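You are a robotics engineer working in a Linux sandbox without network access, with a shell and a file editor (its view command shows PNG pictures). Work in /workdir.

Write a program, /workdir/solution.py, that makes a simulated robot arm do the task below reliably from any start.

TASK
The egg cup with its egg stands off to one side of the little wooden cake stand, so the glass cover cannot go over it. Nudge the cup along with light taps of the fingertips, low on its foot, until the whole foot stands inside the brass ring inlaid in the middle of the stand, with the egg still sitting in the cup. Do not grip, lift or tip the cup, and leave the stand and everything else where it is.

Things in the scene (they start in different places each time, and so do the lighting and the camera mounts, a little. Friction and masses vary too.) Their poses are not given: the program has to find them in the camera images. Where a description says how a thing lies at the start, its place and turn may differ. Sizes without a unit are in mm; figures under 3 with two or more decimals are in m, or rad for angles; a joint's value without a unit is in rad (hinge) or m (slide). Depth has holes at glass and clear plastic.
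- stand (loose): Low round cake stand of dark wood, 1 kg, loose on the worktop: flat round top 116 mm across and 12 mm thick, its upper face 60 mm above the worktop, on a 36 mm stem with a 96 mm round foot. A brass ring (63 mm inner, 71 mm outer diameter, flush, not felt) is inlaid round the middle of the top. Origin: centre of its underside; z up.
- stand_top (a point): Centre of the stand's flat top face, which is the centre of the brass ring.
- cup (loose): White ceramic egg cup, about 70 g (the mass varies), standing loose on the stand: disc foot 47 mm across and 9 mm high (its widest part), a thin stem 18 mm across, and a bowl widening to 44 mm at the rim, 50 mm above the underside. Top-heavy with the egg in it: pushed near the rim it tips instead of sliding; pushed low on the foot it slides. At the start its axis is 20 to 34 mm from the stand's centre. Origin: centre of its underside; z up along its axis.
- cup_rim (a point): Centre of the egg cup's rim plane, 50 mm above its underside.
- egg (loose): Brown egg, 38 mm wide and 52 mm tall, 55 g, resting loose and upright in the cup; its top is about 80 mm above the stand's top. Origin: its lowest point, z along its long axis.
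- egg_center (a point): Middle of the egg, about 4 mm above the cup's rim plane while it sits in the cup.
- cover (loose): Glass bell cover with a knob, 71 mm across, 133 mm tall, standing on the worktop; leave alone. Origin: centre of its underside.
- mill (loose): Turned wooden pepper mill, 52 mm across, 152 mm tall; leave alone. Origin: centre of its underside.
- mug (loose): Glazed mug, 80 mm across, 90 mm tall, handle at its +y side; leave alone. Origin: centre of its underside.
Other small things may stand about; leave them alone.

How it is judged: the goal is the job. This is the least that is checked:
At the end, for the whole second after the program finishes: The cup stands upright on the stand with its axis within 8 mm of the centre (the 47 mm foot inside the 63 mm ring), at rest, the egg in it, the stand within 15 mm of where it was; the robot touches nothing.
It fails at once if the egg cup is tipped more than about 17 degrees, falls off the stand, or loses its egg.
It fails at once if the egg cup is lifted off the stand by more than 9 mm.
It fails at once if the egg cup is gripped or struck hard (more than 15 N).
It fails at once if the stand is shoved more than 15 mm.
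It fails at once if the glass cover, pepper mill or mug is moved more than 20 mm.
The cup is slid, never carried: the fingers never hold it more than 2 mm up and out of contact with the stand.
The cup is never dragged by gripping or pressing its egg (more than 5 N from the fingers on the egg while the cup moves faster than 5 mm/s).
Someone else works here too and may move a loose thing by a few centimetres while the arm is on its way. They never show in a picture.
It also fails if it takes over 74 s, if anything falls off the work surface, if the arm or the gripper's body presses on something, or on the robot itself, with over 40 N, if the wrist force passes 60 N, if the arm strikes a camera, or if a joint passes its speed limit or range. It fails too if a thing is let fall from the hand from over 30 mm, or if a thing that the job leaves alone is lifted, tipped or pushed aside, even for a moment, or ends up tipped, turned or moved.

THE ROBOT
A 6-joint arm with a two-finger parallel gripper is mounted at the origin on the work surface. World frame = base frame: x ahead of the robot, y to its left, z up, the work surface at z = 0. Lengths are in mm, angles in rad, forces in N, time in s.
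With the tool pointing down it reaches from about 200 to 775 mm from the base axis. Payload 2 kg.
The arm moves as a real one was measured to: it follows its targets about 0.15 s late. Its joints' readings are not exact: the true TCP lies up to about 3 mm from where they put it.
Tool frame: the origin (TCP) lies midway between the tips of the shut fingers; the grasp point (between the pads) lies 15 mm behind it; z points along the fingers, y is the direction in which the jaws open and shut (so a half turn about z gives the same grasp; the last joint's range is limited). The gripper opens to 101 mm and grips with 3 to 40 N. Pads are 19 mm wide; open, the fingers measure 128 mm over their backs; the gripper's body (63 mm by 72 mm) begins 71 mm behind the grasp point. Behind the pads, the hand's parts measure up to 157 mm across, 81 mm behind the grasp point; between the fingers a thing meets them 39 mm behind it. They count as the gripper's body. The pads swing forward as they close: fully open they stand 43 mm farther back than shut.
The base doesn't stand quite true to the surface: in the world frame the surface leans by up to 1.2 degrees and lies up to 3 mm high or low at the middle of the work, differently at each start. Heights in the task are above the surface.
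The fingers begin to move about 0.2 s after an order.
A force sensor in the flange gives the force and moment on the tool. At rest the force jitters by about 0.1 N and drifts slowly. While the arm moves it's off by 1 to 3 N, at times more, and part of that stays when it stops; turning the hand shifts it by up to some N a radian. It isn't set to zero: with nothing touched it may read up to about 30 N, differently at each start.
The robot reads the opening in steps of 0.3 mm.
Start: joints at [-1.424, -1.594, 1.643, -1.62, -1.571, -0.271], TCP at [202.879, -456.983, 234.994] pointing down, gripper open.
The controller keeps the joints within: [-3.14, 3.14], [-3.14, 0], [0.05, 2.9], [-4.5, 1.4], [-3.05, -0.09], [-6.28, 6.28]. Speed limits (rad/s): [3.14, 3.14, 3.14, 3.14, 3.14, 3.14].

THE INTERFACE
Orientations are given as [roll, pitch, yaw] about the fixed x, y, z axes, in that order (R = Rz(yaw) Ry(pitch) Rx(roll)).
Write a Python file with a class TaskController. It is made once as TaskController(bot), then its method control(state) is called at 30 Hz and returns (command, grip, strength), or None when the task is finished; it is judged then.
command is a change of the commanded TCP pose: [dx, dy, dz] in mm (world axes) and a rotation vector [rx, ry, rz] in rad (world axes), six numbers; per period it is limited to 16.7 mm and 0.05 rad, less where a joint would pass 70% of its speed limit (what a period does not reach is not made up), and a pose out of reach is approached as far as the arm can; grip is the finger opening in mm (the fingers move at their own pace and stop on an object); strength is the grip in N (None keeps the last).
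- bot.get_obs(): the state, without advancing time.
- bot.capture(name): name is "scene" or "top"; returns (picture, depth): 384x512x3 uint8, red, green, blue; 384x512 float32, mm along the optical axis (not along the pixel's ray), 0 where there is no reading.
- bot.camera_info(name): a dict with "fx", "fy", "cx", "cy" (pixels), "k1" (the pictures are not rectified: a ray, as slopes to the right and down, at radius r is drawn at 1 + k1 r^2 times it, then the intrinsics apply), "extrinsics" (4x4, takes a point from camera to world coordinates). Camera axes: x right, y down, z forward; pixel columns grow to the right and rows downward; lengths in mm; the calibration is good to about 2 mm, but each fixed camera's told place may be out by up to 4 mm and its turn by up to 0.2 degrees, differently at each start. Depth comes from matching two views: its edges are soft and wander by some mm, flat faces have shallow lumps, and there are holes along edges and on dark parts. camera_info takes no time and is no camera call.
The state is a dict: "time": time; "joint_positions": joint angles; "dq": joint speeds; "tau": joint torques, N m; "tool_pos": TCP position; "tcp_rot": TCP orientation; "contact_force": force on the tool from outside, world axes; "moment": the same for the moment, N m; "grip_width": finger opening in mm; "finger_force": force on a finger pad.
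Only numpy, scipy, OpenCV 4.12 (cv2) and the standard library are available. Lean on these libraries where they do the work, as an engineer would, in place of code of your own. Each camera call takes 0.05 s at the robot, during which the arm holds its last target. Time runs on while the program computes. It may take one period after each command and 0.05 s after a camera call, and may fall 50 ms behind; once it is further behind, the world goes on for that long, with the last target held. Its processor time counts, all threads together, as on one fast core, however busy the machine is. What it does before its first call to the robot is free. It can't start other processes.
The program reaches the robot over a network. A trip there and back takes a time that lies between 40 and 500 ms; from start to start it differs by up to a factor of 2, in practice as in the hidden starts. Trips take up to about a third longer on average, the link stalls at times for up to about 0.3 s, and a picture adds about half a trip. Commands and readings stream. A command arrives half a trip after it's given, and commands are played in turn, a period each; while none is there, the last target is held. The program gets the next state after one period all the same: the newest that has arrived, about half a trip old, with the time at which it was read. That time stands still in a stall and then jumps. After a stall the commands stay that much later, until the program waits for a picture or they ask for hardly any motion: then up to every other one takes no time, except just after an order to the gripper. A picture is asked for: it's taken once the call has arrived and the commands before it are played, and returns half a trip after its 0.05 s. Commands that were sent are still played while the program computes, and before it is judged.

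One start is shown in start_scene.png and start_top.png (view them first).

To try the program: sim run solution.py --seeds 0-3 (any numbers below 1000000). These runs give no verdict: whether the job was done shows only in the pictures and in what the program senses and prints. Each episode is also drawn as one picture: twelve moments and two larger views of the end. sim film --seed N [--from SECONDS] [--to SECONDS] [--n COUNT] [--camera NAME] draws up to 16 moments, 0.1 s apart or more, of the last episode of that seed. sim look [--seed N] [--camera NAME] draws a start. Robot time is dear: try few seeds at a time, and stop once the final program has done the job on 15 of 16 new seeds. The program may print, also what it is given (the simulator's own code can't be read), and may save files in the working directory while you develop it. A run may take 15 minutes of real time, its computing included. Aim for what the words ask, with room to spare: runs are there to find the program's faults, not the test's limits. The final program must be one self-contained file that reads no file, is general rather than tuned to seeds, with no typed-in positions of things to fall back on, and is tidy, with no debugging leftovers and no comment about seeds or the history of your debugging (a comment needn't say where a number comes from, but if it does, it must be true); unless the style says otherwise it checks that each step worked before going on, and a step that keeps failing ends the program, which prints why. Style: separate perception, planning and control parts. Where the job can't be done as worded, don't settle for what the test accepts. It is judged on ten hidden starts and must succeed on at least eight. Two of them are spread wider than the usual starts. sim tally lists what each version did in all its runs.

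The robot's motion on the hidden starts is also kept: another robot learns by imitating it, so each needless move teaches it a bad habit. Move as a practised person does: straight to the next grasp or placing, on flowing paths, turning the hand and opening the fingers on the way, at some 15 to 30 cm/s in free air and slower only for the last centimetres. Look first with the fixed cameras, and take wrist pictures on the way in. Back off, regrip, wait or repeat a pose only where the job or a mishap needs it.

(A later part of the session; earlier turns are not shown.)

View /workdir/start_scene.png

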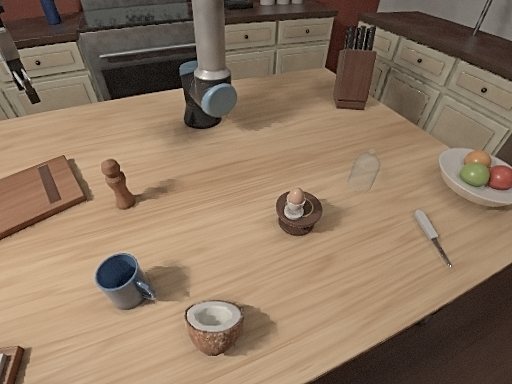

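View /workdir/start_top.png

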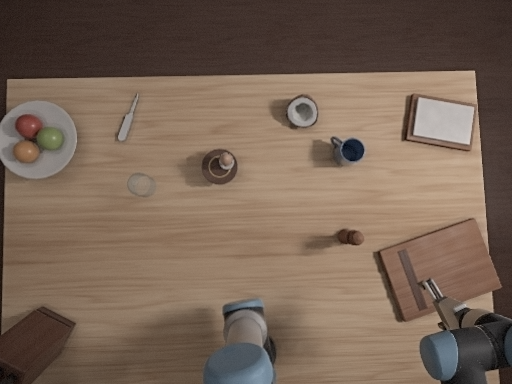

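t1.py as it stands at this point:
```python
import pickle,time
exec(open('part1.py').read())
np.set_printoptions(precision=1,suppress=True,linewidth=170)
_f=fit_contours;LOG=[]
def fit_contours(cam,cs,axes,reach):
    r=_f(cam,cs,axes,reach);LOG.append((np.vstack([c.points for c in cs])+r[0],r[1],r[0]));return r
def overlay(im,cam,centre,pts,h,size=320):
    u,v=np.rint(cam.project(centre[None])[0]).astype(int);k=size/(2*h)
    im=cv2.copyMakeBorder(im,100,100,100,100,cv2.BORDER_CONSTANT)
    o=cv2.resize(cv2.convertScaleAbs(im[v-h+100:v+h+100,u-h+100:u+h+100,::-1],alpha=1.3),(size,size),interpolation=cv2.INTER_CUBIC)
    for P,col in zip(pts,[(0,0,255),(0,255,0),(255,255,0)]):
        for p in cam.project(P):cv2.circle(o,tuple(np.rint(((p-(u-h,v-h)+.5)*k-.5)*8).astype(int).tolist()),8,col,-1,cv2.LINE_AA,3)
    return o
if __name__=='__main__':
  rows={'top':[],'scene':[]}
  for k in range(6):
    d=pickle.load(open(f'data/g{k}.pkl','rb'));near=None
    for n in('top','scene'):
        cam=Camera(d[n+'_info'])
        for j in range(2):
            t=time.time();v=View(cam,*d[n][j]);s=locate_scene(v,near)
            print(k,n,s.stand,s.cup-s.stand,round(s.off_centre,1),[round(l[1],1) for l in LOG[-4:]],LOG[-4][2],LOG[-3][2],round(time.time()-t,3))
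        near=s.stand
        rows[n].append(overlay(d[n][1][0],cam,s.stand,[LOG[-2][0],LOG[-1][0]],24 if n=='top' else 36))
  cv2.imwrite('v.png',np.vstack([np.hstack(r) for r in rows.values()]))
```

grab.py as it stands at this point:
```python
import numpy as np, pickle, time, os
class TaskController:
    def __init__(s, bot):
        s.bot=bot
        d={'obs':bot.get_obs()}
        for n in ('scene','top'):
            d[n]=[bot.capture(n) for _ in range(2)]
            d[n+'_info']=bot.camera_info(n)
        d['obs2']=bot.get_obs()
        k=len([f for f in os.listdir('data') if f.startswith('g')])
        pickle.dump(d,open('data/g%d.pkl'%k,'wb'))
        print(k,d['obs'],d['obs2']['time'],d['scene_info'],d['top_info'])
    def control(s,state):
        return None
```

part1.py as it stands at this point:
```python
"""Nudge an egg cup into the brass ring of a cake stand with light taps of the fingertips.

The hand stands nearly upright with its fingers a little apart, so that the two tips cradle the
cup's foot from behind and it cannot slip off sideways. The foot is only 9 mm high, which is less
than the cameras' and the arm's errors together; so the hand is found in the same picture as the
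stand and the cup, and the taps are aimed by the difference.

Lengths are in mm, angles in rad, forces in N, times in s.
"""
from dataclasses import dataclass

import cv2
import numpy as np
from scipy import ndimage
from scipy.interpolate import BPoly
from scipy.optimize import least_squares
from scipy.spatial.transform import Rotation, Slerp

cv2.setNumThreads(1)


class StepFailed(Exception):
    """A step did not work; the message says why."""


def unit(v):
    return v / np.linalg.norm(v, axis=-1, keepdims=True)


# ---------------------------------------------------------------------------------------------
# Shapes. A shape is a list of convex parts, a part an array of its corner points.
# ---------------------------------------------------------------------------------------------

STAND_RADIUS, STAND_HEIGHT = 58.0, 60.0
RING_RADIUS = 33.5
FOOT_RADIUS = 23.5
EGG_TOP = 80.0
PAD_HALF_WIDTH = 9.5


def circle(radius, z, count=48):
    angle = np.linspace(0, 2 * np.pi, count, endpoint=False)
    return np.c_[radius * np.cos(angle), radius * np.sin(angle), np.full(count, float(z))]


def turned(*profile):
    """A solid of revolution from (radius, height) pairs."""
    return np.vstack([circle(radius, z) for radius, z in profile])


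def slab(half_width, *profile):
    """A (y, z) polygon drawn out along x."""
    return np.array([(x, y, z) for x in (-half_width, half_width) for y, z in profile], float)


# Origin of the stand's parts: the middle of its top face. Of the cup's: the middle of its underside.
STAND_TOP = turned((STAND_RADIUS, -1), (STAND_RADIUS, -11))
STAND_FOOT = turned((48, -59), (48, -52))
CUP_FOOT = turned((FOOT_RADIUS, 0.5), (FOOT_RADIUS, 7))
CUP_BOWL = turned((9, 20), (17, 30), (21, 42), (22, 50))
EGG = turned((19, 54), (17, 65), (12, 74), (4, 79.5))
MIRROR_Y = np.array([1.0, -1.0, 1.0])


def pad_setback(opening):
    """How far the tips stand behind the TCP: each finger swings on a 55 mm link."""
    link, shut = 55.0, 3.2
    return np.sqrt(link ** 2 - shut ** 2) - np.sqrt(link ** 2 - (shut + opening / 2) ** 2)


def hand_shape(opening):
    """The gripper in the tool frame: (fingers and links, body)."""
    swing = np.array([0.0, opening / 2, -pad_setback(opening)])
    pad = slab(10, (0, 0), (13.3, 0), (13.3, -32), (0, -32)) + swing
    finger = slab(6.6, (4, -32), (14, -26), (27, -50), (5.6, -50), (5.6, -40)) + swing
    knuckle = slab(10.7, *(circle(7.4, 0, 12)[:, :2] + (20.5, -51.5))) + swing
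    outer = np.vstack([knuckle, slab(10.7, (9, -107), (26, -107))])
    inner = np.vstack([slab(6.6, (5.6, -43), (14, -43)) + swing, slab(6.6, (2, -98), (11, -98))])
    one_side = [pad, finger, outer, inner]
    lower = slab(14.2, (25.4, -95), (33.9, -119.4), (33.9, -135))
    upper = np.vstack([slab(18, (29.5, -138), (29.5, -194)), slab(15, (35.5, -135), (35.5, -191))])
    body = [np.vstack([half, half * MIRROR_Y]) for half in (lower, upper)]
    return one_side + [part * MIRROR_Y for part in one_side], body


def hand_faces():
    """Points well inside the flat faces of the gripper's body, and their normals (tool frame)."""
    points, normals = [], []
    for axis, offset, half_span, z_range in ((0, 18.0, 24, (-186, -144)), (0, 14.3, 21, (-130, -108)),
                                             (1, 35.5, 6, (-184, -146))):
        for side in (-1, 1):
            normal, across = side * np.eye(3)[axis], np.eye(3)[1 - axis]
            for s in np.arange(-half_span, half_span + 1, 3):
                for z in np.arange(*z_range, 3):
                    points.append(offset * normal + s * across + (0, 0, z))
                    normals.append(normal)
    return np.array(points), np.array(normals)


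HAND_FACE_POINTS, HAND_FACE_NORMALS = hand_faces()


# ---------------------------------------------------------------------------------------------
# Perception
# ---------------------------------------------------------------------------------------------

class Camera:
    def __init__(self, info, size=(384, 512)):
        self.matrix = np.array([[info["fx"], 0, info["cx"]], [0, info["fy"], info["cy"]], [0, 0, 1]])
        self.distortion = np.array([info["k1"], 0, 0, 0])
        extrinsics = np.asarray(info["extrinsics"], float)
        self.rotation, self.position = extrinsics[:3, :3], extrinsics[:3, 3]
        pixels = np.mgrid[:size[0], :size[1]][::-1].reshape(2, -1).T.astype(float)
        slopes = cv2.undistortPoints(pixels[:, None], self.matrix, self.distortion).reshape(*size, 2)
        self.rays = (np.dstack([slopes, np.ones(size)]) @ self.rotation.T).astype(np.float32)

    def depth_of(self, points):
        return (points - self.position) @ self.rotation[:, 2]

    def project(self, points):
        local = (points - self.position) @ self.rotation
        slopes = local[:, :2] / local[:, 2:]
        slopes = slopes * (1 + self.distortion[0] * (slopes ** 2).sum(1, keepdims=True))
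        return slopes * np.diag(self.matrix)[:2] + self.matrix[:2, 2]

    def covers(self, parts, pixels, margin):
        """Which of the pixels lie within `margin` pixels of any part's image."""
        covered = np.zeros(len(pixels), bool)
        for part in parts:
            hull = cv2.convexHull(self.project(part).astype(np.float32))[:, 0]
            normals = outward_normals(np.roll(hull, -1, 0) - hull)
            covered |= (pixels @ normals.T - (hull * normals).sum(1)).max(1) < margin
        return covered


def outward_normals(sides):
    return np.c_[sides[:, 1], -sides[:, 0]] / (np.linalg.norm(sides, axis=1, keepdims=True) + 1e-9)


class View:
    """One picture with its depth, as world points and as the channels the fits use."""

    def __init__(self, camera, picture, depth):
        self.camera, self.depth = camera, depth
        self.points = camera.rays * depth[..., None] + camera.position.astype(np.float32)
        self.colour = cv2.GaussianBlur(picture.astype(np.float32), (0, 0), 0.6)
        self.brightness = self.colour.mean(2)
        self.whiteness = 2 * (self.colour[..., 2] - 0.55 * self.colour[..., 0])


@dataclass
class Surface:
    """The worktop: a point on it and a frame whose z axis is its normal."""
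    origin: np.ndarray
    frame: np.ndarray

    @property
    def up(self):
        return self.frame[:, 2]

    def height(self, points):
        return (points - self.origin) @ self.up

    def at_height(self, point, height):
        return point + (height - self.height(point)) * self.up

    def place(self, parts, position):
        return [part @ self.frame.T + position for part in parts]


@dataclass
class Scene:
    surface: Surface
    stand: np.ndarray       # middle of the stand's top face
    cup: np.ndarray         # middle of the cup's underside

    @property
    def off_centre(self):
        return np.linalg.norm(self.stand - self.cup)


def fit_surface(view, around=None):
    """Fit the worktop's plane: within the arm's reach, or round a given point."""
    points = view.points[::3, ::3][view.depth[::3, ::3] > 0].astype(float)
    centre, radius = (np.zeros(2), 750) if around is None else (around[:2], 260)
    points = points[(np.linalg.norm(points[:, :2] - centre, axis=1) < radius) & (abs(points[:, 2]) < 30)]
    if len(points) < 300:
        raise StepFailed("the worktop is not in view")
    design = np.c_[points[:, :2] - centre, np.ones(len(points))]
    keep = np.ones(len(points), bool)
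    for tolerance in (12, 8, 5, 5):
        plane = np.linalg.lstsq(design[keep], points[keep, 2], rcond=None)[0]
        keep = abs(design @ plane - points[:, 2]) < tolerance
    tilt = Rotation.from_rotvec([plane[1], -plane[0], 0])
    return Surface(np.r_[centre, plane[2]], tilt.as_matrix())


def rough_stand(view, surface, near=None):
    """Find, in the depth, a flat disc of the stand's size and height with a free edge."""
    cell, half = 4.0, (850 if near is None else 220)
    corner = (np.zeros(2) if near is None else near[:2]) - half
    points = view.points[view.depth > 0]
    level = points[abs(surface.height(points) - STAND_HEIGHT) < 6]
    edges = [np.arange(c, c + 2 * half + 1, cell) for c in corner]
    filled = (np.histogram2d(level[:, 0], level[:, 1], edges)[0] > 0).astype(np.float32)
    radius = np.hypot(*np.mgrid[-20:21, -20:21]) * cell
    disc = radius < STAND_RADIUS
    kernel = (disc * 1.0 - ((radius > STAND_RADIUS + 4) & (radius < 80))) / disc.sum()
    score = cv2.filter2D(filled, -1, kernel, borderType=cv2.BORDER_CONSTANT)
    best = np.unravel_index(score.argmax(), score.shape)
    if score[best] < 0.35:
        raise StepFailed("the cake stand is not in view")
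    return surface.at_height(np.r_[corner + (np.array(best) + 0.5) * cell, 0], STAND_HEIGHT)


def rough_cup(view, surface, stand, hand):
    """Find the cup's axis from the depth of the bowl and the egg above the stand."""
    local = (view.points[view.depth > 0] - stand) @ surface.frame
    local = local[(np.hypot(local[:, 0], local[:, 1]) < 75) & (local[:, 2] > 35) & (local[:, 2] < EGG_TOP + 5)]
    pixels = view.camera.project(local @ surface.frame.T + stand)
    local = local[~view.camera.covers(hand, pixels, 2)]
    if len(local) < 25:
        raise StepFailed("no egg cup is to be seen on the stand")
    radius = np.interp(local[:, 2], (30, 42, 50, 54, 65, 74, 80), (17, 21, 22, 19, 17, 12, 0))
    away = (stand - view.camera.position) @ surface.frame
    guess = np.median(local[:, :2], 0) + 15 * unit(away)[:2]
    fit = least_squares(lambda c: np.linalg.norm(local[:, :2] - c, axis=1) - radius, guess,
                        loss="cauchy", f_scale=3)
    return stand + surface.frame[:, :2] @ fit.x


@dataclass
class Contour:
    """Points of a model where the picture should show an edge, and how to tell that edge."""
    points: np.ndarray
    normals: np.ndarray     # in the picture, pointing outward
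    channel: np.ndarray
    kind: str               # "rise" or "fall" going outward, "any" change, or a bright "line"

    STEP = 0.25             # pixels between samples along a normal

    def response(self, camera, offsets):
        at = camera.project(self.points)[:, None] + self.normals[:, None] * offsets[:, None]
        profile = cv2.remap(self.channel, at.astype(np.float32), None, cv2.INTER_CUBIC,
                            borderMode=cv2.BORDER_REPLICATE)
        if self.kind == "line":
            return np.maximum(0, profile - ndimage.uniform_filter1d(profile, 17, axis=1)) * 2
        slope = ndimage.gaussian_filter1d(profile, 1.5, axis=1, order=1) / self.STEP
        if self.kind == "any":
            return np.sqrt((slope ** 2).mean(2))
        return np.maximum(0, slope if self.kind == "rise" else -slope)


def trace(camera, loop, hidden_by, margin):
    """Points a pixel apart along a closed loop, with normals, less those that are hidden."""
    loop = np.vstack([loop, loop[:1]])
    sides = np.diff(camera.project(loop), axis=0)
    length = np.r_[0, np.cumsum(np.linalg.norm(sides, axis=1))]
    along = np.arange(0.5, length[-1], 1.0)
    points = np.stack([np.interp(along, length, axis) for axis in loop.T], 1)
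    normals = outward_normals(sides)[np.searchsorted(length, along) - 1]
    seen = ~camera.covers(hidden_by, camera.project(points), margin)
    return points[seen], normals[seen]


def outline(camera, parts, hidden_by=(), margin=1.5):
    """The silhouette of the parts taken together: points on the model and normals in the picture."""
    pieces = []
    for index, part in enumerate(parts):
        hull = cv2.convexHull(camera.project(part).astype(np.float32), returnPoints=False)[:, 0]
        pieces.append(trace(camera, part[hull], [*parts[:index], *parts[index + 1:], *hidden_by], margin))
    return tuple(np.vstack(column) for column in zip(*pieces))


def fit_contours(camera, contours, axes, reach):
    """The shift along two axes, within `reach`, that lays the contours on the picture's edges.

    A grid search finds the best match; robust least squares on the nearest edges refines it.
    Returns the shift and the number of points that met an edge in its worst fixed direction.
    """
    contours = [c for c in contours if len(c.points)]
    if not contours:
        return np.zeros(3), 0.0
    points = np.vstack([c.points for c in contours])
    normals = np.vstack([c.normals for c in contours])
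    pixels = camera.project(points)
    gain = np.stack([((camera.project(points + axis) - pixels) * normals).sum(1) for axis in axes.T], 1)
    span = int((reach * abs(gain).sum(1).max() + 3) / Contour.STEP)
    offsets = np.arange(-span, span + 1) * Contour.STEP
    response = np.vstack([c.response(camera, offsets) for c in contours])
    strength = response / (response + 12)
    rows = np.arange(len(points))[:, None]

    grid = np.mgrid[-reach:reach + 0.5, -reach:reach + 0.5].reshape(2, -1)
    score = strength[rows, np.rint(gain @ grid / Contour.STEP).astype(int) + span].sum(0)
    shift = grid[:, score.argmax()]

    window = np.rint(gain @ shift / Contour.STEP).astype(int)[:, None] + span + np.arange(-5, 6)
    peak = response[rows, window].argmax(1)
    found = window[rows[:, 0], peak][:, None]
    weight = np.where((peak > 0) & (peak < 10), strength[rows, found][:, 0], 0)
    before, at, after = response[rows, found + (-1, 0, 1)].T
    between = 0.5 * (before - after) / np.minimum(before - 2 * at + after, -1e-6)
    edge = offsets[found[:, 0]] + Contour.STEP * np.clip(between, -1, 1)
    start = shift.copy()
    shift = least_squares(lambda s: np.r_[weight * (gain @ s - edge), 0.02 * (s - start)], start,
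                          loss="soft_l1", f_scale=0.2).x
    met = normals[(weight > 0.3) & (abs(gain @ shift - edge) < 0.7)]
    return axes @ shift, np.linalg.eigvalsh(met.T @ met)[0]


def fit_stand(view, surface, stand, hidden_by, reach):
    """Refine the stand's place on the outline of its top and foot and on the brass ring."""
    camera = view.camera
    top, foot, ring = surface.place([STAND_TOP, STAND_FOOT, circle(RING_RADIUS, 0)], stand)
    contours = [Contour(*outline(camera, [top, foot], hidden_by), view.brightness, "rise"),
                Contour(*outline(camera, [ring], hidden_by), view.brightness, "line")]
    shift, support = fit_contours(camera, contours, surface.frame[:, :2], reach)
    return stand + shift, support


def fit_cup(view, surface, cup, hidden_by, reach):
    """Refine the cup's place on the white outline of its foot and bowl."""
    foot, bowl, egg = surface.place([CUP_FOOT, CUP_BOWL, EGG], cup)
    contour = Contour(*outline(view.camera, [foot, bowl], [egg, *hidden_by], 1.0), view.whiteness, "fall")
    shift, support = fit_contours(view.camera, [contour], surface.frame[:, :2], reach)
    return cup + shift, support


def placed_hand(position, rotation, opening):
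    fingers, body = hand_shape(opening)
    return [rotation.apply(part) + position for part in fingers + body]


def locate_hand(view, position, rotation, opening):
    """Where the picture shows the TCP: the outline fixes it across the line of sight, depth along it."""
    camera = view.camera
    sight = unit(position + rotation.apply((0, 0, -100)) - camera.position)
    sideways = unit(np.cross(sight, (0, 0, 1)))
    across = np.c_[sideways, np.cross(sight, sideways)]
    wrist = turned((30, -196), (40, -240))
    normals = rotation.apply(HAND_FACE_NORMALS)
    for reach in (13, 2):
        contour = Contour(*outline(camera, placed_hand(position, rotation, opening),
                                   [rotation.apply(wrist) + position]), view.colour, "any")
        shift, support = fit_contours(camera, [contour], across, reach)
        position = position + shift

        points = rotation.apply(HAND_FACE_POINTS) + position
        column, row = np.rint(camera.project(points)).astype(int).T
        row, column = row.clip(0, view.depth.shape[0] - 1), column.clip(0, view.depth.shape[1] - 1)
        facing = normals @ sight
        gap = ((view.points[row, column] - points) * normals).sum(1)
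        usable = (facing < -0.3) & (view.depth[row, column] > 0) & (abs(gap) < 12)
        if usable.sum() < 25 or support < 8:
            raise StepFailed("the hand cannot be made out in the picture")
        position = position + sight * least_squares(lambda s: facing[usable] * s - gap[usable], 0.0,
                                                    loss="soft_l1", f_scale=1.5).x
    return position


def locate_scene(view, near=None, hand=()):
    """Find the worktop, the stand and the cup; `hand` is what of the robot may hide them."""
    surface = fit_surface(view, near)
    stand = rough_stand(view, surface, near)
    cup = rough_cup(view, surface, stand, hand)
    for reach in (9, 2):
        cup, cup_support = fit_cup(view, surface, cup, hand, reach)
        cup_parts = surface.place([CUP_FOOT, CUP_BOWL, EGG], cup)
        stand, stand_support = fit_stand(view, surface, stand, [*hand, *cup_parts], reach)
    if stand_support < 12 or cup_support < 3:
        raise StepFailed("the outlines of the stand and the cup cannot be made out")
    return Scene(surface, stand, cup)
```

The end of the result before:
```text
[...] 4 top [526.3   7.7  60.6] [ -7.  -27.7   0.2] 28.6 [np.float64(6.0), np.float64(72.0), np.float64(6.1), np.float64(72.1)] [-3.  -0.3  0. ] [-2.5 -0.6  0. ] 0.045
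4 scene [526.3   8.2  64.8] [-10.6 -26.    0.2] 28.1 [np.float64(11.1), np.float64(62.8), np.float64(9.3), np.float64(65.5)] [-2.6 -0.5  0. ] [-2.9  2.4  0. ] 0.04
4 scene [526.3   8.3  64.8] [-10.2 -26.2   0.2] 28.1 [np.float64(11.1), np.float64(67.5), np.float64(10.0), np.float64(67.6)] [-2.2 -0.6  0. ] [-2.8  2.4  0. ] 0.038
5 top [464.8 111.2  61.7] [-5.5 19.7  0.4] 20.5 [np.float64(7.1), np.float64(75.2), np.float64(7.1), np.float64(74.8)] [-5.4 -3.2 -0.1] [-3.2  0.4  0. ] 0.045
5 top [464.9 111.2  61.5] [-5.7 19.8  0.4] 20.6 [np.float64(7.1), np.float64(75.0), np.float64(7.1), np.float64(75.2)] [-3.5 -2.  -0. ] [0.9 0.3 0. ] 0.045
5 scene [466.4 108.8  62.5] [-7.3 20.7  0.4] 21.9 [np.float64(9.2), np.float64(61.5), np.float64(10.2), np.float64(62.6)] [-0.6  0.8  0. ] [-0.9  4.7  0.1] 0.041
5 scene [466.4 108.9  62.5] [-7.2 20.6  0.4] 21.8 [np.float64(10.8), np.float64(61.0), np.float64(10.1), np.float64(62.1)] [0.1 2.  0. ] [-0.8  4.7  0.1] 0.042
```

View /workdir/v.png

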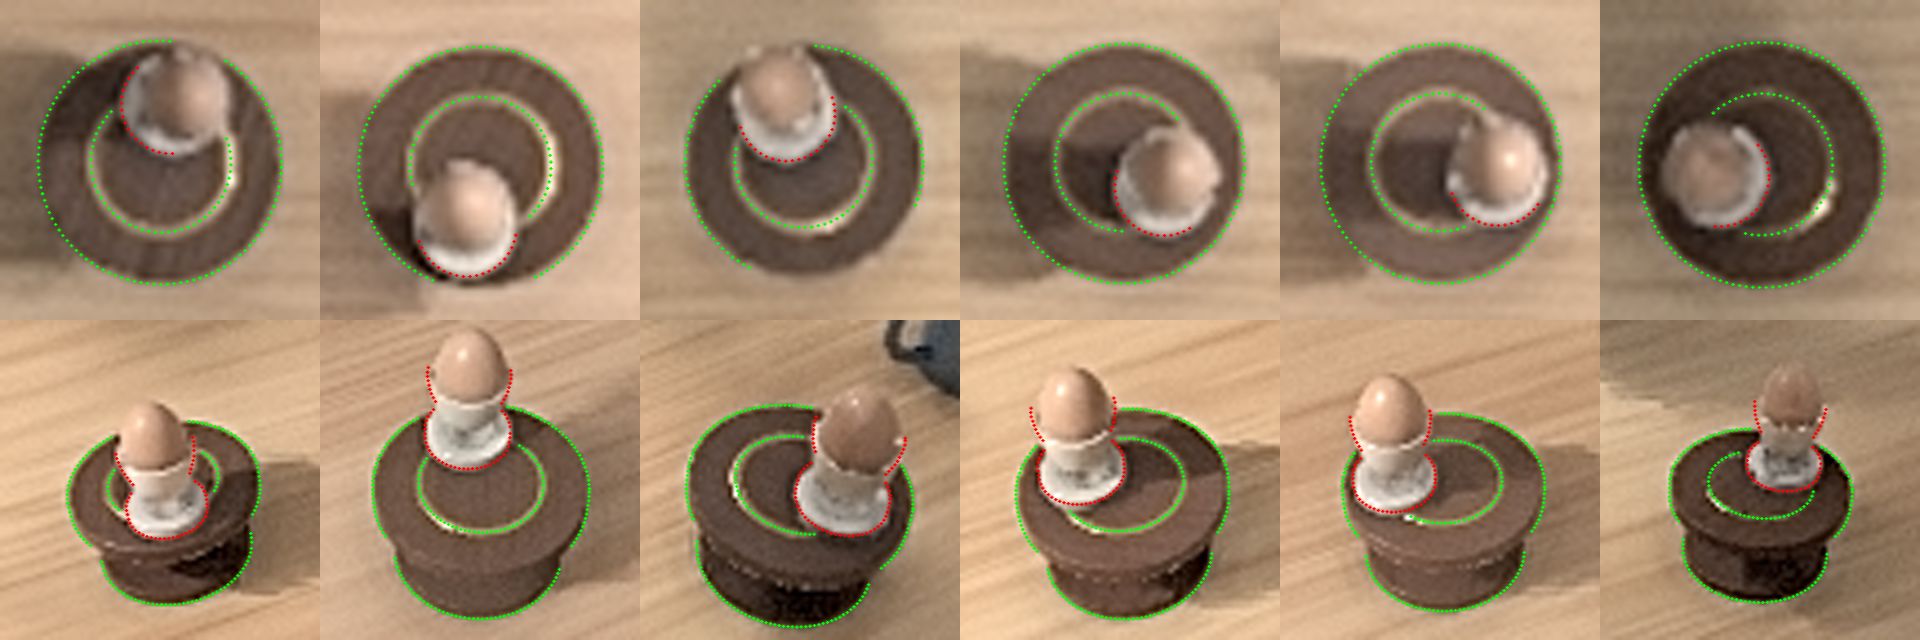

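```bash
cd /workdir; cat > t2.py <<'E'
exec(open('t1.py').read().split("if __name__")[0])
A=[];B=[];C=[];els=[]
g=np.mgrid[-45:45:.15,-45:45:.15]
for k in range(6):
    d=pickle.load(open(f'data/g{k}.pkl','rb'))
    cam=Camera(d['scene_info']);v=View(cam,*d['scene'][0]);s=locate_scene(v)
    im=(d['scene'][0][0].astype('f4')+d['scene'][1][0])/2
    si=unit(s.cup-cam.position);a=unit(np.cross(si,[0,0,1]));b=np.cross(si,a);els.append(np.degrees(np.arcsin(-si[2])))
    P=s.cup+(g[0][...,None]-22)*b+g[1][...,None]*a
    A.append(cv2.remap(im,cam.project(P.reshape(-1,3)).reshape(600,600,2).astype('f4'),None,cv2.INTER_CUBIC))
    P=s.stand+(g[0][...,None]*np.cross(a,[0,0,1])+g[1][...,None]*a)*1.5
    P=s.surface.at_height(P.reshape(-1,3)[0],60)*0+P
    B.append(cv2.remap(im,cam.project(P.reshape(-1,3)).reshape(600,600,2).astype('f4'),None,cv2.INTER_CUBIC))
    cam=Camera(d['top_info']);v=View(cam,*d['top'][0]);s=locate_scene(v)
    im=(d['top'][0][0].astype('f4')+d['top'][1][0])/2
    P=s.stand+(g[0][...,None]*[-1,0,0]+g[1][...,None]*[0,-1,0])*1.5
    C.append(cv2.remap(im,cam.project(P.reshape(-1,3)).reshape(600,600,2).astype('f4'),None,cv2.INTER_CUBIC))
print(els)
a=np.mean(A,0)[...,::-1]*1.4;e=np.radians(np.mean(els))
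a=np.ascontiguousarray(a)
for r,z in((23.5,0),(23.5,9),(22,50)):
    for p in circle(r,z):cv2.circle(a,(int((p[0]+45)/.15),int((p[1]*np.sin(e)-p[2]*np.cos(e)+67)/.15)),1,(0,0,255),-1)
o=[a]
for X in(B,C):
    b=np.ascontiguousarray(np.median(X,0)[...,::-1]*1.6)
    for r in(33.5,58):
        for p in circle(r,0):cv2.circle(b,(int((p[0]/1.5+45)/.15),int((p[1]/1.5+45)/.15)),1,(0,0,255),-1)
    o.append(b)
cv2.imwrite('v.png',np.hstack(o))
E
python3 t2.py
```

View /workdir/v.png

```text
[np.float64(43.31649810656382), np.float64(48.400449135792876), np.float64(47.16488359934035), np.float64(48.899571007397), np.float64(44.630004206176515), np.float64(38.230125413327926)]
[ WARN:0@2.232] global loadsave.cpp:1063 imwrite_ Unsupported depth image for selected encoder is fallbacked to CV_8U.
```

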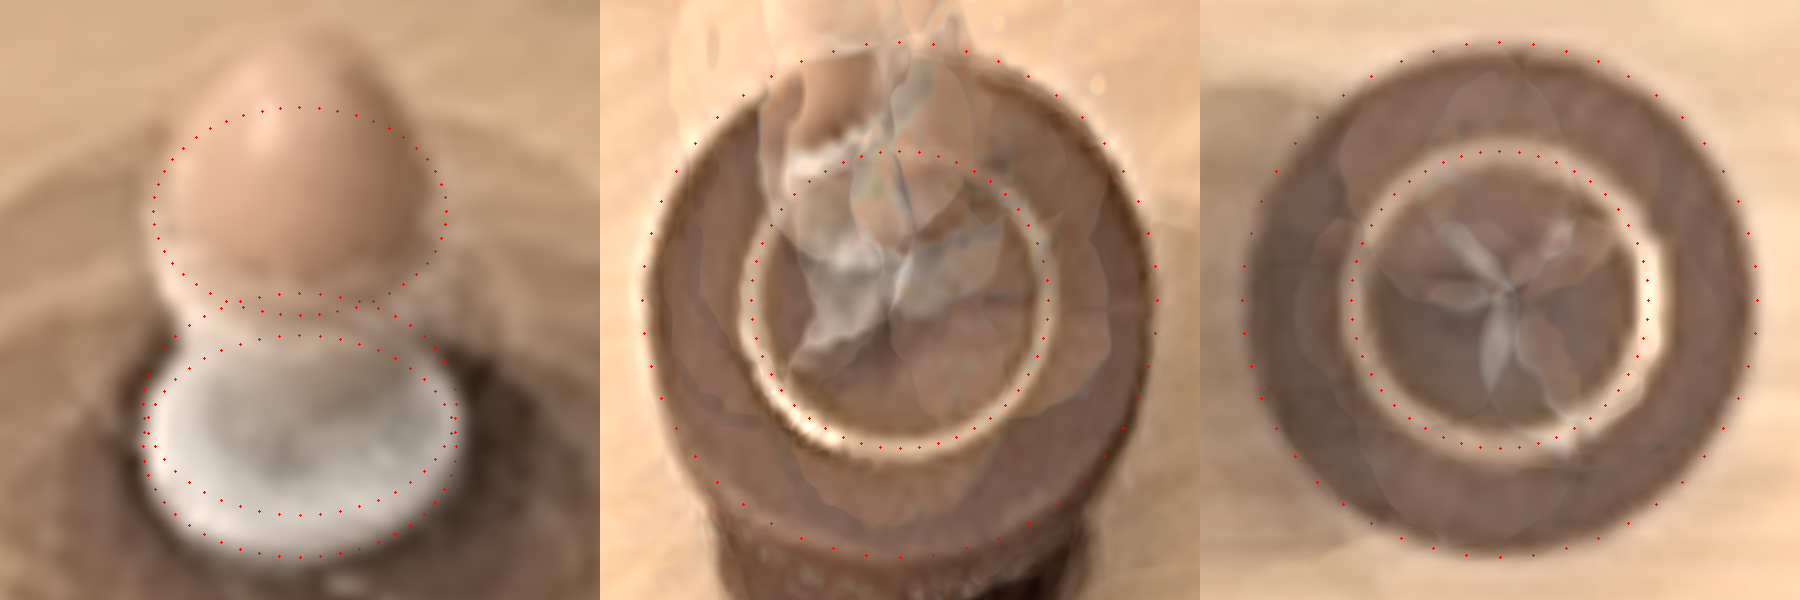

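```bash
cd /workdir; cat > t3.py <<'E'
exec(open('t1.py').read().split("if __name__")[0])
def fits(v,s,cup):
    cam=v.camera;r=[]
    foot,bowl,egg,lip=s.surface.place([turned((23.5,3),(23.5,7)),CUP_BOWL,turned((19,50),(19,56),(16.5,66),(11.5,74),(4,79)),circle(19.5,50)],cup)
    c1=Contour(*outline(cam,[foot],[bowl,egg],1),v.whiteness,'fall')
    c2=Contour(*outline(cam,[bowl],[foot,egg],.5),v.whiteness,'fall')
    p,n=outline(cam,[lip]);near=(p-cup)@unit((cam.position-cup)*[1,1,0])>4
    c3=Contour(p[near],n[near],v.whiteness,'rise')
    p,n=outline(cam,[egg]);k=(p-cup)[:,2]>55
    c4=Contour(p[k],n[k],v.colour,'any')
    return [cup+_f(cam,cs,s.surface.frame[:,:2],3)[0]-s.stand for cs in([c1],[c1,c2],[c3],[c4],[c1,c2,c3,c4])]
for k in range(6):
    d=pickle.load(open(f'data/g{k}.pkl','rb'))
    cam=Camera(d['top_info']);v=View(cam,*d['top'][0]);s=locate_scene(v)
    foot,bowl,egg=s.surface.place([CUP_FOOT,CUP_BOWL,EGG],s.cup)
    c=Contour(*outline(cam,[foot,bowl],[],0.0),v.whiteness,'fall')
    ref=s.cup+_f(cam,[c],s.surface.frame[:,:2],3)[0]-s.stand
    print(k,'top',ref[:2],(s.cup-s.stand-ref)[:2],end=' scene ')
    cam=Camera(d['scene_info']);v=View(cam,*d['scene'][0]);s=locate_scene(v)
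    a=unit((cam.position-s.cup)*[1,1,0]);M=np.array([a,np.cross([0,0,1],a)])
    print(M@(s.cup-s.stand-ref),*[M@(x-ref) for x in fits(v,s,s.stand+ref)])
E
python3 t3.py
```

```text
0 top [26.9 -4.4] [0.5 0.1] scene [-0.9 -0.5] [-0.1 -1.1] [ 1.2 -0.5] [-0.   0.6] [ 0.7 -0.3] [ 0.4 -0.5]
1 top [-29.1   6.9] [-0.2 -0.2] scene [-2.3 -0.6] [-1.2 -0.7] [-1.4 -0.8] [-1.3 -0.4] [-0.5  0.1] [-0.9 -0.3]
2 top [23.1  7.8] [-0.1 -0. ] scene [-5.5 -0.4] [-4.  -0.3] [-3.7 -0.2] [0.5 0.3] [-1.  -1.4] [-1.9 -0.3]
3 top [-11.6 -18.7] [-0.2 -0.2] scene [-5.3 -0.1] [-3.9  0.1] [-3.6 -0.3] [-0.6  0.5] [0.4 0.4] [-0.9  0. ]
4 top [ -6.7 -27.3] [-0.3 -0.4] scene [-3.7 -0.1] [-3.8 -0.3] [-3.2 -0.2] [-0.7 -0.4] [1.6 0.4] [-0.8  0. ]
5 top [-5.3 19.4] [-0.2  0.3] scene [-2.3 -0.1] [-2.7  0.1] [-0.9  0.1] [0.4 0.4] [-1.6 -0.2] [-0.1  0.1]
```

```bash
cd /workdir; python3 - <<'E'
s=open('part1.py').read()
s=s.replace('''CUP_FOOT = turned((FOOT_RADIUS, 0.5), (FOOT_RADIUS, 7))''','''CUP_FOOT = turned((FOOT_RADIUS, 5), (FOOT_RADIUS, 8))       # the part of it that shows white''')
s=s.replace('''EGG = turned((19, 54), (17, 65), (12, 74), (4, 79.5))''','''CUP_LIP = circle(19.5, 50)
EGG = turned((19, 50), (19, 56), (16.5, 66), (11.5, 74), (4, 79))''')
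a=s.index('def fit_cup');b=s.index('def placed_hand')
s=s[:a]+'''def fit_cup(view, surface, cup, hidden_by, reach):
    """Refine the cup's place on its white outline, its near lip and the outline of the egg."""
    camera = view.camera
    foot, bowl, lip, egg = surface.place([CUP_FOOT, CUP_BOWL, CUP_LIP, EGG], cup)
    lip_points, lip_normals = outline(camera, [lip], hidden_by)
    near = (lip_points - cup) @ unit(surface.at_height(camera.position, STAND_HEIGHT) - cup) > 4
    egg_points, egg_normals = outline(camera, [egg], hidden_by)
    free = (egg_points - cup) @ surface.up > 55
    contours = [Contour(*outline(camera, [foot], [bowl, egg, *hidden_by], 1.0), view.whiteness, "fall"),
                Contour(*outline(camera, [bowl], [foot, egg, *hidden_by], 0.7), view.whiteness, "fall"),
                Contour(lip_points[near], lip_normals[near], view.whiteness, "rise"),
                Contour(egg_points[free], egg_normals[free], view.colour, "any")]
    shift, support = fit_contours(camera, contours, surface.frame[:, :2], reach)
    return cup + shift, support


'''+s[b:]
s+='''

def follow_scene(view, expected, hand):
    """Find the stand and the cup near where they are expected; what the hand hides stays as expected."""
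    surface = expected.surface
    cup_parts = surface.place([CUP_FOOT, CUP_BOWL, EGG], expected.cup)
    stand, stand_support = fit_stand(view, surface, expected.stand, [*hand, *cup_parts], 12)
    cup, cup_support = fit_cup(view, surface, expected.cup, hand, 12)
    return Scene(surface, stand if stand_support >= 12 else expected.stand,
                 cup if cup_support >= 3 else expected.cup)


def egg_in_cup(view, scene):
    local = (view.points[view.depth > 0] - scene.cup) @ scene.surface.frame
    return ((np.hypot(local[:, 0], local[:, 1]) < 22) & (abs(local[:, 2] - 68) < 12)).sum() >= 5
'''
open('part1.py','w').write(s)
E
cat > part2.py <<'E'


# ---------------------------------------------------------------------------------------------
# Planning
# ---------------------------------------------------------------------------------------------

PERIOD = 1 / 30
OPENING = 26.0          # gap between the tips: the foot sits in it, and cannot pass through
LEAN = np.radians(2.5)  # the hand leans back to keep the pads off the bowl
TIP_HEIGHT = 4.2        # of the fingertips above the stand, half way up the foot
HOVER_HEIGHT = EGG_TOP + 20
STANDOFF = 8.0          # from the foot, while the hand goes down or up beside the cup
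LONGEST_NUDGE = 10.0
RELEASE = 2.0           # the tips come off the foot by this much after a tap


@dataclass
class Pose:
    position: np.ndarray
    rotation: Rotation


class PushPlan:
    """TCP poses, in the arm's own coordinates, for pushing the cup straight to the stand's middle."""

    def __init__(self, scene, hand_offset, current, tip_height=TIP_HEIGHT):
        self.scene, self.hand_offset, self.tip_height = scene, hand_offset, tip_height
        self.up = scene.surface.up
        self.forward = unit(scene.stand - scene.cup)
        along = np.sin(LEAN) * self.forward - np.cos(LEAN) * self.up
        jaws = np.cross(self.up, self.forward)
        if jaws @ current.rotation.apply((0, 1, 0)) < 0:
            jaws = -jaws
        self.rotation = Rotation.from_matrix(np.c_[np.cross(jaws, along), jaws, along])

    def behind(self, cup, gap=0.0, height=None):
        """The tips `gap` short of cradling the foot of a cup that stands at `cup`."""
        seat = PAD_HALF_WIDTH + np.sqrt(FOOT_RADIUS ** 2 - (OPENING / 2) ** 2)
        tips = cup - (seat + gap) * self.forward + (self.tip_height if height is None else height) * self.up
        tcp = tips + self.rotation.apply((0, 0, pad_setback(OPENING)))
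        return Pose(tcp - self.hand_offset, self.rotation)

    def hover(self, cup):
        return self.behind(cup, STANDOFF, HOVER_HEIGHT)

    def stops(self):
        """Where the cup is to stand after each tap."""
        count = int(np.ceil(self.scene.off_centre / LONGEST_NUDGE))
        return np.linspace(self.scene.cup, self.scene.stand, count + 1)[1:]


def path(start, goal, via=(), *, speed, ramp_up, ramp_down):
    """Poses a period apart on a Bezier curve, with smooth ramps up to `speed` and down again."""
    corners = np.array([start.position, *via, goal.position])
    curve = BPoly(corners[:, None], [0, 1])(np.linspace(0, 1, 100))
    arc = np.r_[0, np.cumsum(np.linalg.norm(np.diff(curve, axis=0), axis=1) + 1e-9)]
    turn = (goal.rotation * start.rotation.inv()).magnitude()
    cruise = max(arc[-1] / speed, turn / 1.2)
    count = int(np.ceil(max(cruise + (ramp_up + ramp_down) / 2, ramp_up + ramp_down) / PERIOD))
    time = (np.arange(count) + 0.5) * PERIOD
    rate = np.sin(np.pi / 2 * np.minimum(1, np.minimum(time / ramp_up, time[::-1] / ramp_down))) ** 2
    progress = np.minimum(1, np.cumsum(rate) / rate.sum())
    positions = np.stack([np.interp(progress * arc[-1], arc, axis) for axis in curve.T], 1)
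    rotations = Slerp([0, 1], Rotation.concatenate([start.rotation, goal.rotation]))(progress)
    return [Pose(*pose) for pose in zip(positions, rotations)]


def travel_path(start, hover):
    """Across at the starting height, above everything on the worktop, curving down at the end."""
    above = np.r_[hover.position[:2], max(start.position[2], hover.position[2])]
    return path(start, hover, [(start.position + 2 * above) / 3, above], speed=290, ramp_up=0.5, ramp_down=0.7)


def descent_path(start, goal):
    """Any sideways correction first, then straight down past the egg, slowly at the end."""
    above = np.r_[goal.position[:2], start.position[2]]
    return path(start, goal, [above, above], speed=150, ramp_up=0.3, ramp_down=0.8)


def stroke_path(start, goal):
    return path(start, goal, speed=35, ramp_up=0.15, ramp_down=0.2)


def release_path(start, goal):
    return path(start, goal, speed=35, ramp_up=0.1, ramp_down=0.1)


def lift_path(start, plan):
    """Back from the foot and up past the egg in one curve."""
    back = start.position - (STANDOFF + 2) * plan.forward
    top = Pose(back + (HOVER_HEIGHT - plan.tip_height) * plan.up, start.rotation)
    return path(start, top, [back, back, back + 10 * plan.up], speed=180, ramp_up=0.5, ramp_down=0.4)


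# ---------------------------------------------------------------------------------------------
# Control
# ---------------------------------------------------------------------------------------------

GRIP_STRENGTH = 20.0
BUMP_FORCE = 7.0        # sliding the cup takes about 1 N
CENTRED = 4.0           # half the play of the foot in the ring
SETTLE_PERIODS = 6      # the arm follows about 0.15 s late
MOST_SETBACKS = 4
LAST_START = 60.0       # a round of taps begun later might not end in time


class Bumped(StepFailed):
    pass


class Arm:
    """Turns poses into commands, keeping count of the commanded pose, and watches the force."""

    def __init__(self, state):
        self.pose = Pose(np.array(state["tool_pos"], float), Rotation.from_euler("xyz", state["tcp_rot"]))
        self.forces = []
        self.update(state)

    def update(self, state):
        self.state = state
        self.forces = self.forces[-2:] + [np.array(state["contact_force"], float)]

    @property
    def force(self):
        return np.median(self.forces, axis=0)

    def follow(self, poses, free_force=None):
        """Play the poses; given the force read in free air, stop at a bump."""
        for pose in poses:
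            if free_force is not None and np.linalg.norm(self.force - free_force) > BUMP_FORCE:
                raise Bumped("the fingers met something firmer than the cup")
            turn = (pose.rotation * self.pose.rotation.inv()).as_rotvec()
            command = np.r_[pose.position - self.pose.position, turn]
            self.pose = pose
            yield command, OPENING, GRIP_STRENGTH

    def settle(self):
        yield from self.follow([self.pose] * SETTLE_PERIODS)


class TaskController:
    def __init__(self, bot):
        self.bot = bot
        self.cameras = {name: Camera(bot.camera_info(name)) for name in ("top", "scene")}
        self.arm = Arm(bot.get_obs())
        self.hand_offset = np.zeros(3)      # the TCP as the scene camera sees it, less as the arm has it
        self.tip_height = TIP_HEIGHT
        self.steps = self.run()

    def control(self, state):
        self.arm.update(state)
        try:
            return next(self.steps, None)
        except StepFailed as failure:
            print(f"Stopped: {failure}.")
            return None

    def look(self, name):
        return View(self.cameras[name], *self.bot.capture(name))

    def plan_for(self, scene):
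        return PushPlan(scene, self.hand_offset, self.arm.pose, self.tip_height)

    def run(self):
        scene = self.first_look()
        yield from self.arm.follow(travel_path(self.arm.pose, self.plan_for(scene).hover(scene.cup)))
        setbacks = 0
        for _ in range(3 * MOST_SETBACKS):
            try:
                yield from self.arm.settle()
                view = self.look("scene")
                scene = self.survey(view, scene)
                if scene.off_centre < CENTRED:
                    if not egg_in_cup(view, scene):
                        raise StepFailed("the egg is not to be seen in the cup")
                    print(f"Done: the cup stands {scene.off_centre:.1f} mm from the middle of the ring.")
                    return
                if self.arm.state["time"] > LAST_START:
                    break
                yield from self.advance(self.plan_for(scene))
            except StepFailed as failure:
                setbacks += 1
                if setbacks == MOST_SETBACKS:
                    raise
                print(f"Trying again: {failure}.")
        raise StepFailed(f"out of time or tries with the cup {scene.off_centre:.1f} mm off centre")

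    def first_look(self):
        try:
            return locate_scene(self.look("top"))
        except StepFailed:
            return locate_scene(self.look("scene"))

    def seen_hand(self):
        pose = self.arm.pose
        return placed_hand(pose.position + self.hand_offset, pose.rotation, OPENING)

    def survey(self, view, last):
        """From above the egg, find the hand, the stand and the cup in one picture."""
        state = self.bot.get_obs()
        pose = self.arm.pose
        if np.linalg.norm(state["tool_pos"] - pose.position) > 1.5 or abs(state["grip_width"] - OPENING) > 2:
            raise StepFailed("the hand has not reached its pose above the stand")
        self.hand_offset = locate_hand(view, pose.position, pose.rotation, OPENING) - pose.position
        return locate_scene(view, last.stand, self.seen_hand())

    def advance(self, plan):
        """Go down and tap the cup home, or first move over to it if it is not below the hand."""
        hover, pose = plan.hover(plan.scene.cup), self.arm.pose
        if (np.linalg.norm((hover.position - pose.position)[:2]) > 20
                or (hover.rotation * pose.rotation.inv()).magnitude() > 0.4):
            yield from self.arm.follow(path(pose, hover, speed=200, ramp_up=0.3, ramp_down=0.4))
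            return
        try:
            yield from self.tap_home(plan)
        except StepFailed as failure:
            if isinstance(failure, Bumped):
                self.tip_height = TIP_HEIGHT + 1.5
            yield from self.arm.follow(lift_path(self.arm.pose, plan))
            raise
        yield from self.arm.follow(lift_path(self.arm.pose, plan))

    def tap_home(self, plan):
        arm, free_force = self.arm, self.arm.force
        yield from arm.follow(descent_path(arm.pose, plan.behind(plan.scene.cup, STANDOFF)), free_force)
        stops = plan.stops()
        for number, stop in enumerate(stops, 1):
            yield from arm.follow(stroke_path(arm.pose, plan.behind(stop)), free_force)
            if number < len(stops):
                yield from arm.follow(release_path(arm.pose, plan.behind(stop, RELEASE)), free_force)
                if number == 1:
                    self.check_tap(plan, stop)

    def check_tap(self, plan, stop):
        """The cup must have gone with the fingertips, and the stand must have stayed."""
        expected = Scene(plan.scene.surface, plan.scene.stand, stop)
        seen = follow_scene(self.look("scene"), expected, self.seen_hand())
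        if np.linalg.norm(seen.stand - expected.stand) > 3:
            raise Bumped("the stand has moved")
        if np.linalg.norm(seen.cup - expected.cup) > 5:
            self.tip_height = TIP_HEIGHT - 1
            raise StepFailed("the cup did not go with the fingertips")
E
cat > dev_tail.py <<'E'

import pickle, os
np.set_printoptions(precision=1,suppress=True,linewidth=170)
_T=TaskController
_follow=follow_scene
def follow_scene(view,e,hand):
    s=_follow(view,e,hand);print(' mid: stand',s.stand-e.stand,'cup',s.cup-e.cup);return s
class TaskController(_T):
    def __init__(s,bot):
        s.rec={'views':[],'log':[],'info':{n:bot.camera_info(n) for n in('top','scene')}}
        super().__init__(bot)
        s.name='data/r_%d.pkl'%int(abs(s.rec['info']['scene']['extrinsics'][0,3])*1000);print(s.name)
    def look(s,name):
        c=s.bot.capture(name);s.rec['views'].append((name,c,s.arm.pose.position,s.arm.pose.rotation.as_matrix(),s.bot.get_obs(),s.hand_offset));s.save()
        return View(s.cameras[name],*c)
    def save(s):pickle.dump(s.rec,open(s.name,'wb'))
    def first_look(s):
        r=super().first_look();print(' first',r.stand,r.cup-r.stand);return r
    def survey(s,view,last):
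        r=super().survey(view,last);s.last=r
        print(' t=%.1f'%s.bot.get_obs()['time'],'hand',s.hand_offset,'dstand',r.stand-last.stand,'cup',r.cup-r.stand);return r
    def tap_home(s,plan):
        k=len(s.rec['log']);f0=s.arm.force
        yield from super().tap_home(plan)
        print(' max dF %.1f'%max(np.linalg.norm(l[0]['contact_force']-f0) for l in s.rec['log'][k:]))
    def control(s,st):
        s.rec['log'].append((st,s.arm.pose.position))
        r=super().control(st)
        if r is None:s.save()
        return r
    def run(s):
        yield from super().run()
        if TOUCH:
            arm=s.arm;sc=s.last;p=s.plan_for(sc);p.rotation=arm.pose.rotation
            p.forward=unit(sc.surface.at_height(sc.cup-(arm.pose.position+s.hand_offset)+sc.cup,60)-sc.cup)
            zero=p.behind(sc.cup,7,0)
            yield from arm.follow(descent_path(arm.pose,p.behind(sc.cup,7,3.2)))
            yield from arm.follow([arm.pose]*25)
            f0=arm.force
            while arm.force[2]-f0[2]<1.3 and (arm.pose.position-zero.position)[2]>-4:
                yield from arm.follow([Pose(arm.pose.position-[0,0,.03],arm.pose.rotation)])
            print(' TOUCH at tip height %.2f (0.4 expected)'%(arm.state['tool_pos']-zero.position)[2])
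            s.rec['touch']=(arm.state['tool_pos'],arm.pose.rotation.as_matrix())
            yield from arm.follow(path(arm.pose,Pose(arm.pose.position+[0,0,6],arm.pose.rotation),speed=40,ramp_up=.05,ramp_down=.2))
        if TOPCHECK:
            arm=s.arm
            yield from arm.follow(path(arm.pose,Pose(np.array([250,-330,260.]),arm.pose.rotation),[arm.pose.position+[0,0,250]]*3,speed=400,ramp_up=.4,ramp_down=.4))
            v=s.look('top');r=locate_scene(v);print(' TOPCHECK',r.cup-r.stand,'%.1f'%r.off_centre,'stand',r.stand)
E
cat > mk.sh <<'E'
cat part1.py part2.py > solution.py
(cat solution.py; echo "TOUCH=${1:-0};TOPCHECK=${2:-0}"; cat dev_tail.py) > dev.py
E
sh mk.sh 1 1; OMP_NUM_THREADS=1 python3 t1.py | cut -c1-60; sim run dev.py --seeds 0-1
```

```text
0 top [ 436.4 -111.6   59.5] [27.  -5.   0.1] 27.4 [np.float
0 top [ 436.4 -111.7   59.4] [27.  -5.1  0.1] 27.5 [np.float
0 scene [ 429.3 -110.7   54.6] [26.9 -4.9 -0. ] 27.3 [np.flo
0 scene [ 429.3 -110.7   54.6] [27.  -4.9 -0. ] 27.4 [np.flo
1 top [603.6   0.2  60.8] [-29.5   6.6   0.1] 30.2 [np.float
1 top [603.6   0.2  60.9] [-29.5   6.    0.1] 30.1 [np.float
1 scene [597.4  -2.4  65.4] [-30.1   6.9   0.2] 30.9 [np.flo
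1 scene [597.4  -2.4  65.4] [-30.1   7.    0.2] 30.9 [np.flo
2 top [662.7 101.3  53.6] [22.4  7.2 -0.4] 23.5 [np.float64(
2 top [662.7 101.3  53.5] [22.5  7.1 -0.4] 23.6 [np.float64(
2 scene [663.4  95.5  53.2] [22.1  8.6 -0.3] 23.7 [np.float6
2 scene [663.3  95.6  53.1] [22.1  8.4 -0.3] 23.7 [np.float6
3 top [558.5 -85.   55.4] [-11.7 -19.3  -0.3] 22.6 [np.float
3 top [558.5 -85.1  55.5] [-11.5 -19.1  -0.3] 22.4 [np.float
3 scene [556.2 -82.4  56. ] [-12.4 -18.4  -0.3] 22.2 [np.flo
3 scene [556.2 -82.4  56. ] [-12.4 -18.4  -0.3] 22.2 [np.flo
4 top [526.3   7.7  60.7] [ -6.5 -27.7   0.2] 28.5 [np.float
4 top [526.3   7.7  60.6] [ -6.6 -27.9   0.2] 28.7 [np.float
4 scene [526.3   8.2  64.8] [ -7.2 -27.1   0.2] 28.0 [np.flo
4 scene [526.3   8.3  64.8] [ -7.3 -27.    0.2] 28.0 [np.flo
5 top [464.8 111.2  61.7] [-5.3 19.8  0.4] 20.5 [np.float64(
5 top [464.9 111.2  61.5] [-5.4 19.8  0.4] 20.6 [np.float64(
5 scene [466.4 108.8  62.5] [-5.5 19.6  0.4] 20.4 [np.float6
5 scene [466.4 108.9  62.5] [-5.3 19.4  0.3] 20.1 [np.float6
seed 0: ran (18.56 s, 0.36 s of it while the program computed)
  peaks (forces smoothed over 0.04 s; joint_speed as a share of its limit): {'wrist_N': 5.05, 'joint_speed': 0.32}
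  printed:
    data/r_954108.pkl
     first [603.6   0.2  60.9] [-29.5   6.6   0.1]
     t=3.8 hand [-2.  -1.2  6.3] dstand [-6.1 -2.6  4.5] cup [-30.1   7.    0.2]
     mid: stand [-0.  0.  0.] cup [ 0.4 -1.  -0. ]
     max dF 1.5
     t=9.7 hand [-1.9 -1.1  5.8] dstand [-0.1  0.  -0. ] cup [-0.  -0.5 -0. ]
    Done: the cup stands 0.5 mm from the middle of the ring.
     TOUCH at tip height 1.40 (0.4 expected)
     TOPCHECK [ 0.3 -1.  -0. ] 1.0 stand [603.8   0.1  60.9]
seed 1: ran (17.49 s, 0.35 s of it while the program computed)
  peaks (forces smoothed over 0.04 s; joint_speed as a share of its limit): {'wrist_N': 4.18, 'joint_speed': 0.34}
  printed:
    data/r_964483.pkl
     first [662.7 101.2  53.5] [22.4  7.2 -0.4]
     t=4.5 hand [-0.5  1.1  1.2] dstand [ 0.8 -5.8 -0.4] cup [22.3  8.1 -0.3]
     mid: stand [ 0.1  0.2 -0. ] cup [ 0.9  0.9 -0. ]
     max dF 2.3
     t=9.9 hand [-0.2  1.1  0.2] dstand [-0.1  0.1 -0. ] cup [ 0.8  1.  -0. ]
    Done: the cup stands 1.3 mm from the middle of the ring.
     TOUCH at tip height 2.99 (0.4 expected)
     TOPCHECK [ 1.6 -0.2 -0. ] 1.6 stand [662.5 101.2  53.4]
seed 0 drawn, picture: /workdir/pics/film_10_0.png
seed 1 drawn, picture: /workdir/pics/film_10_1.png
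2 run
```

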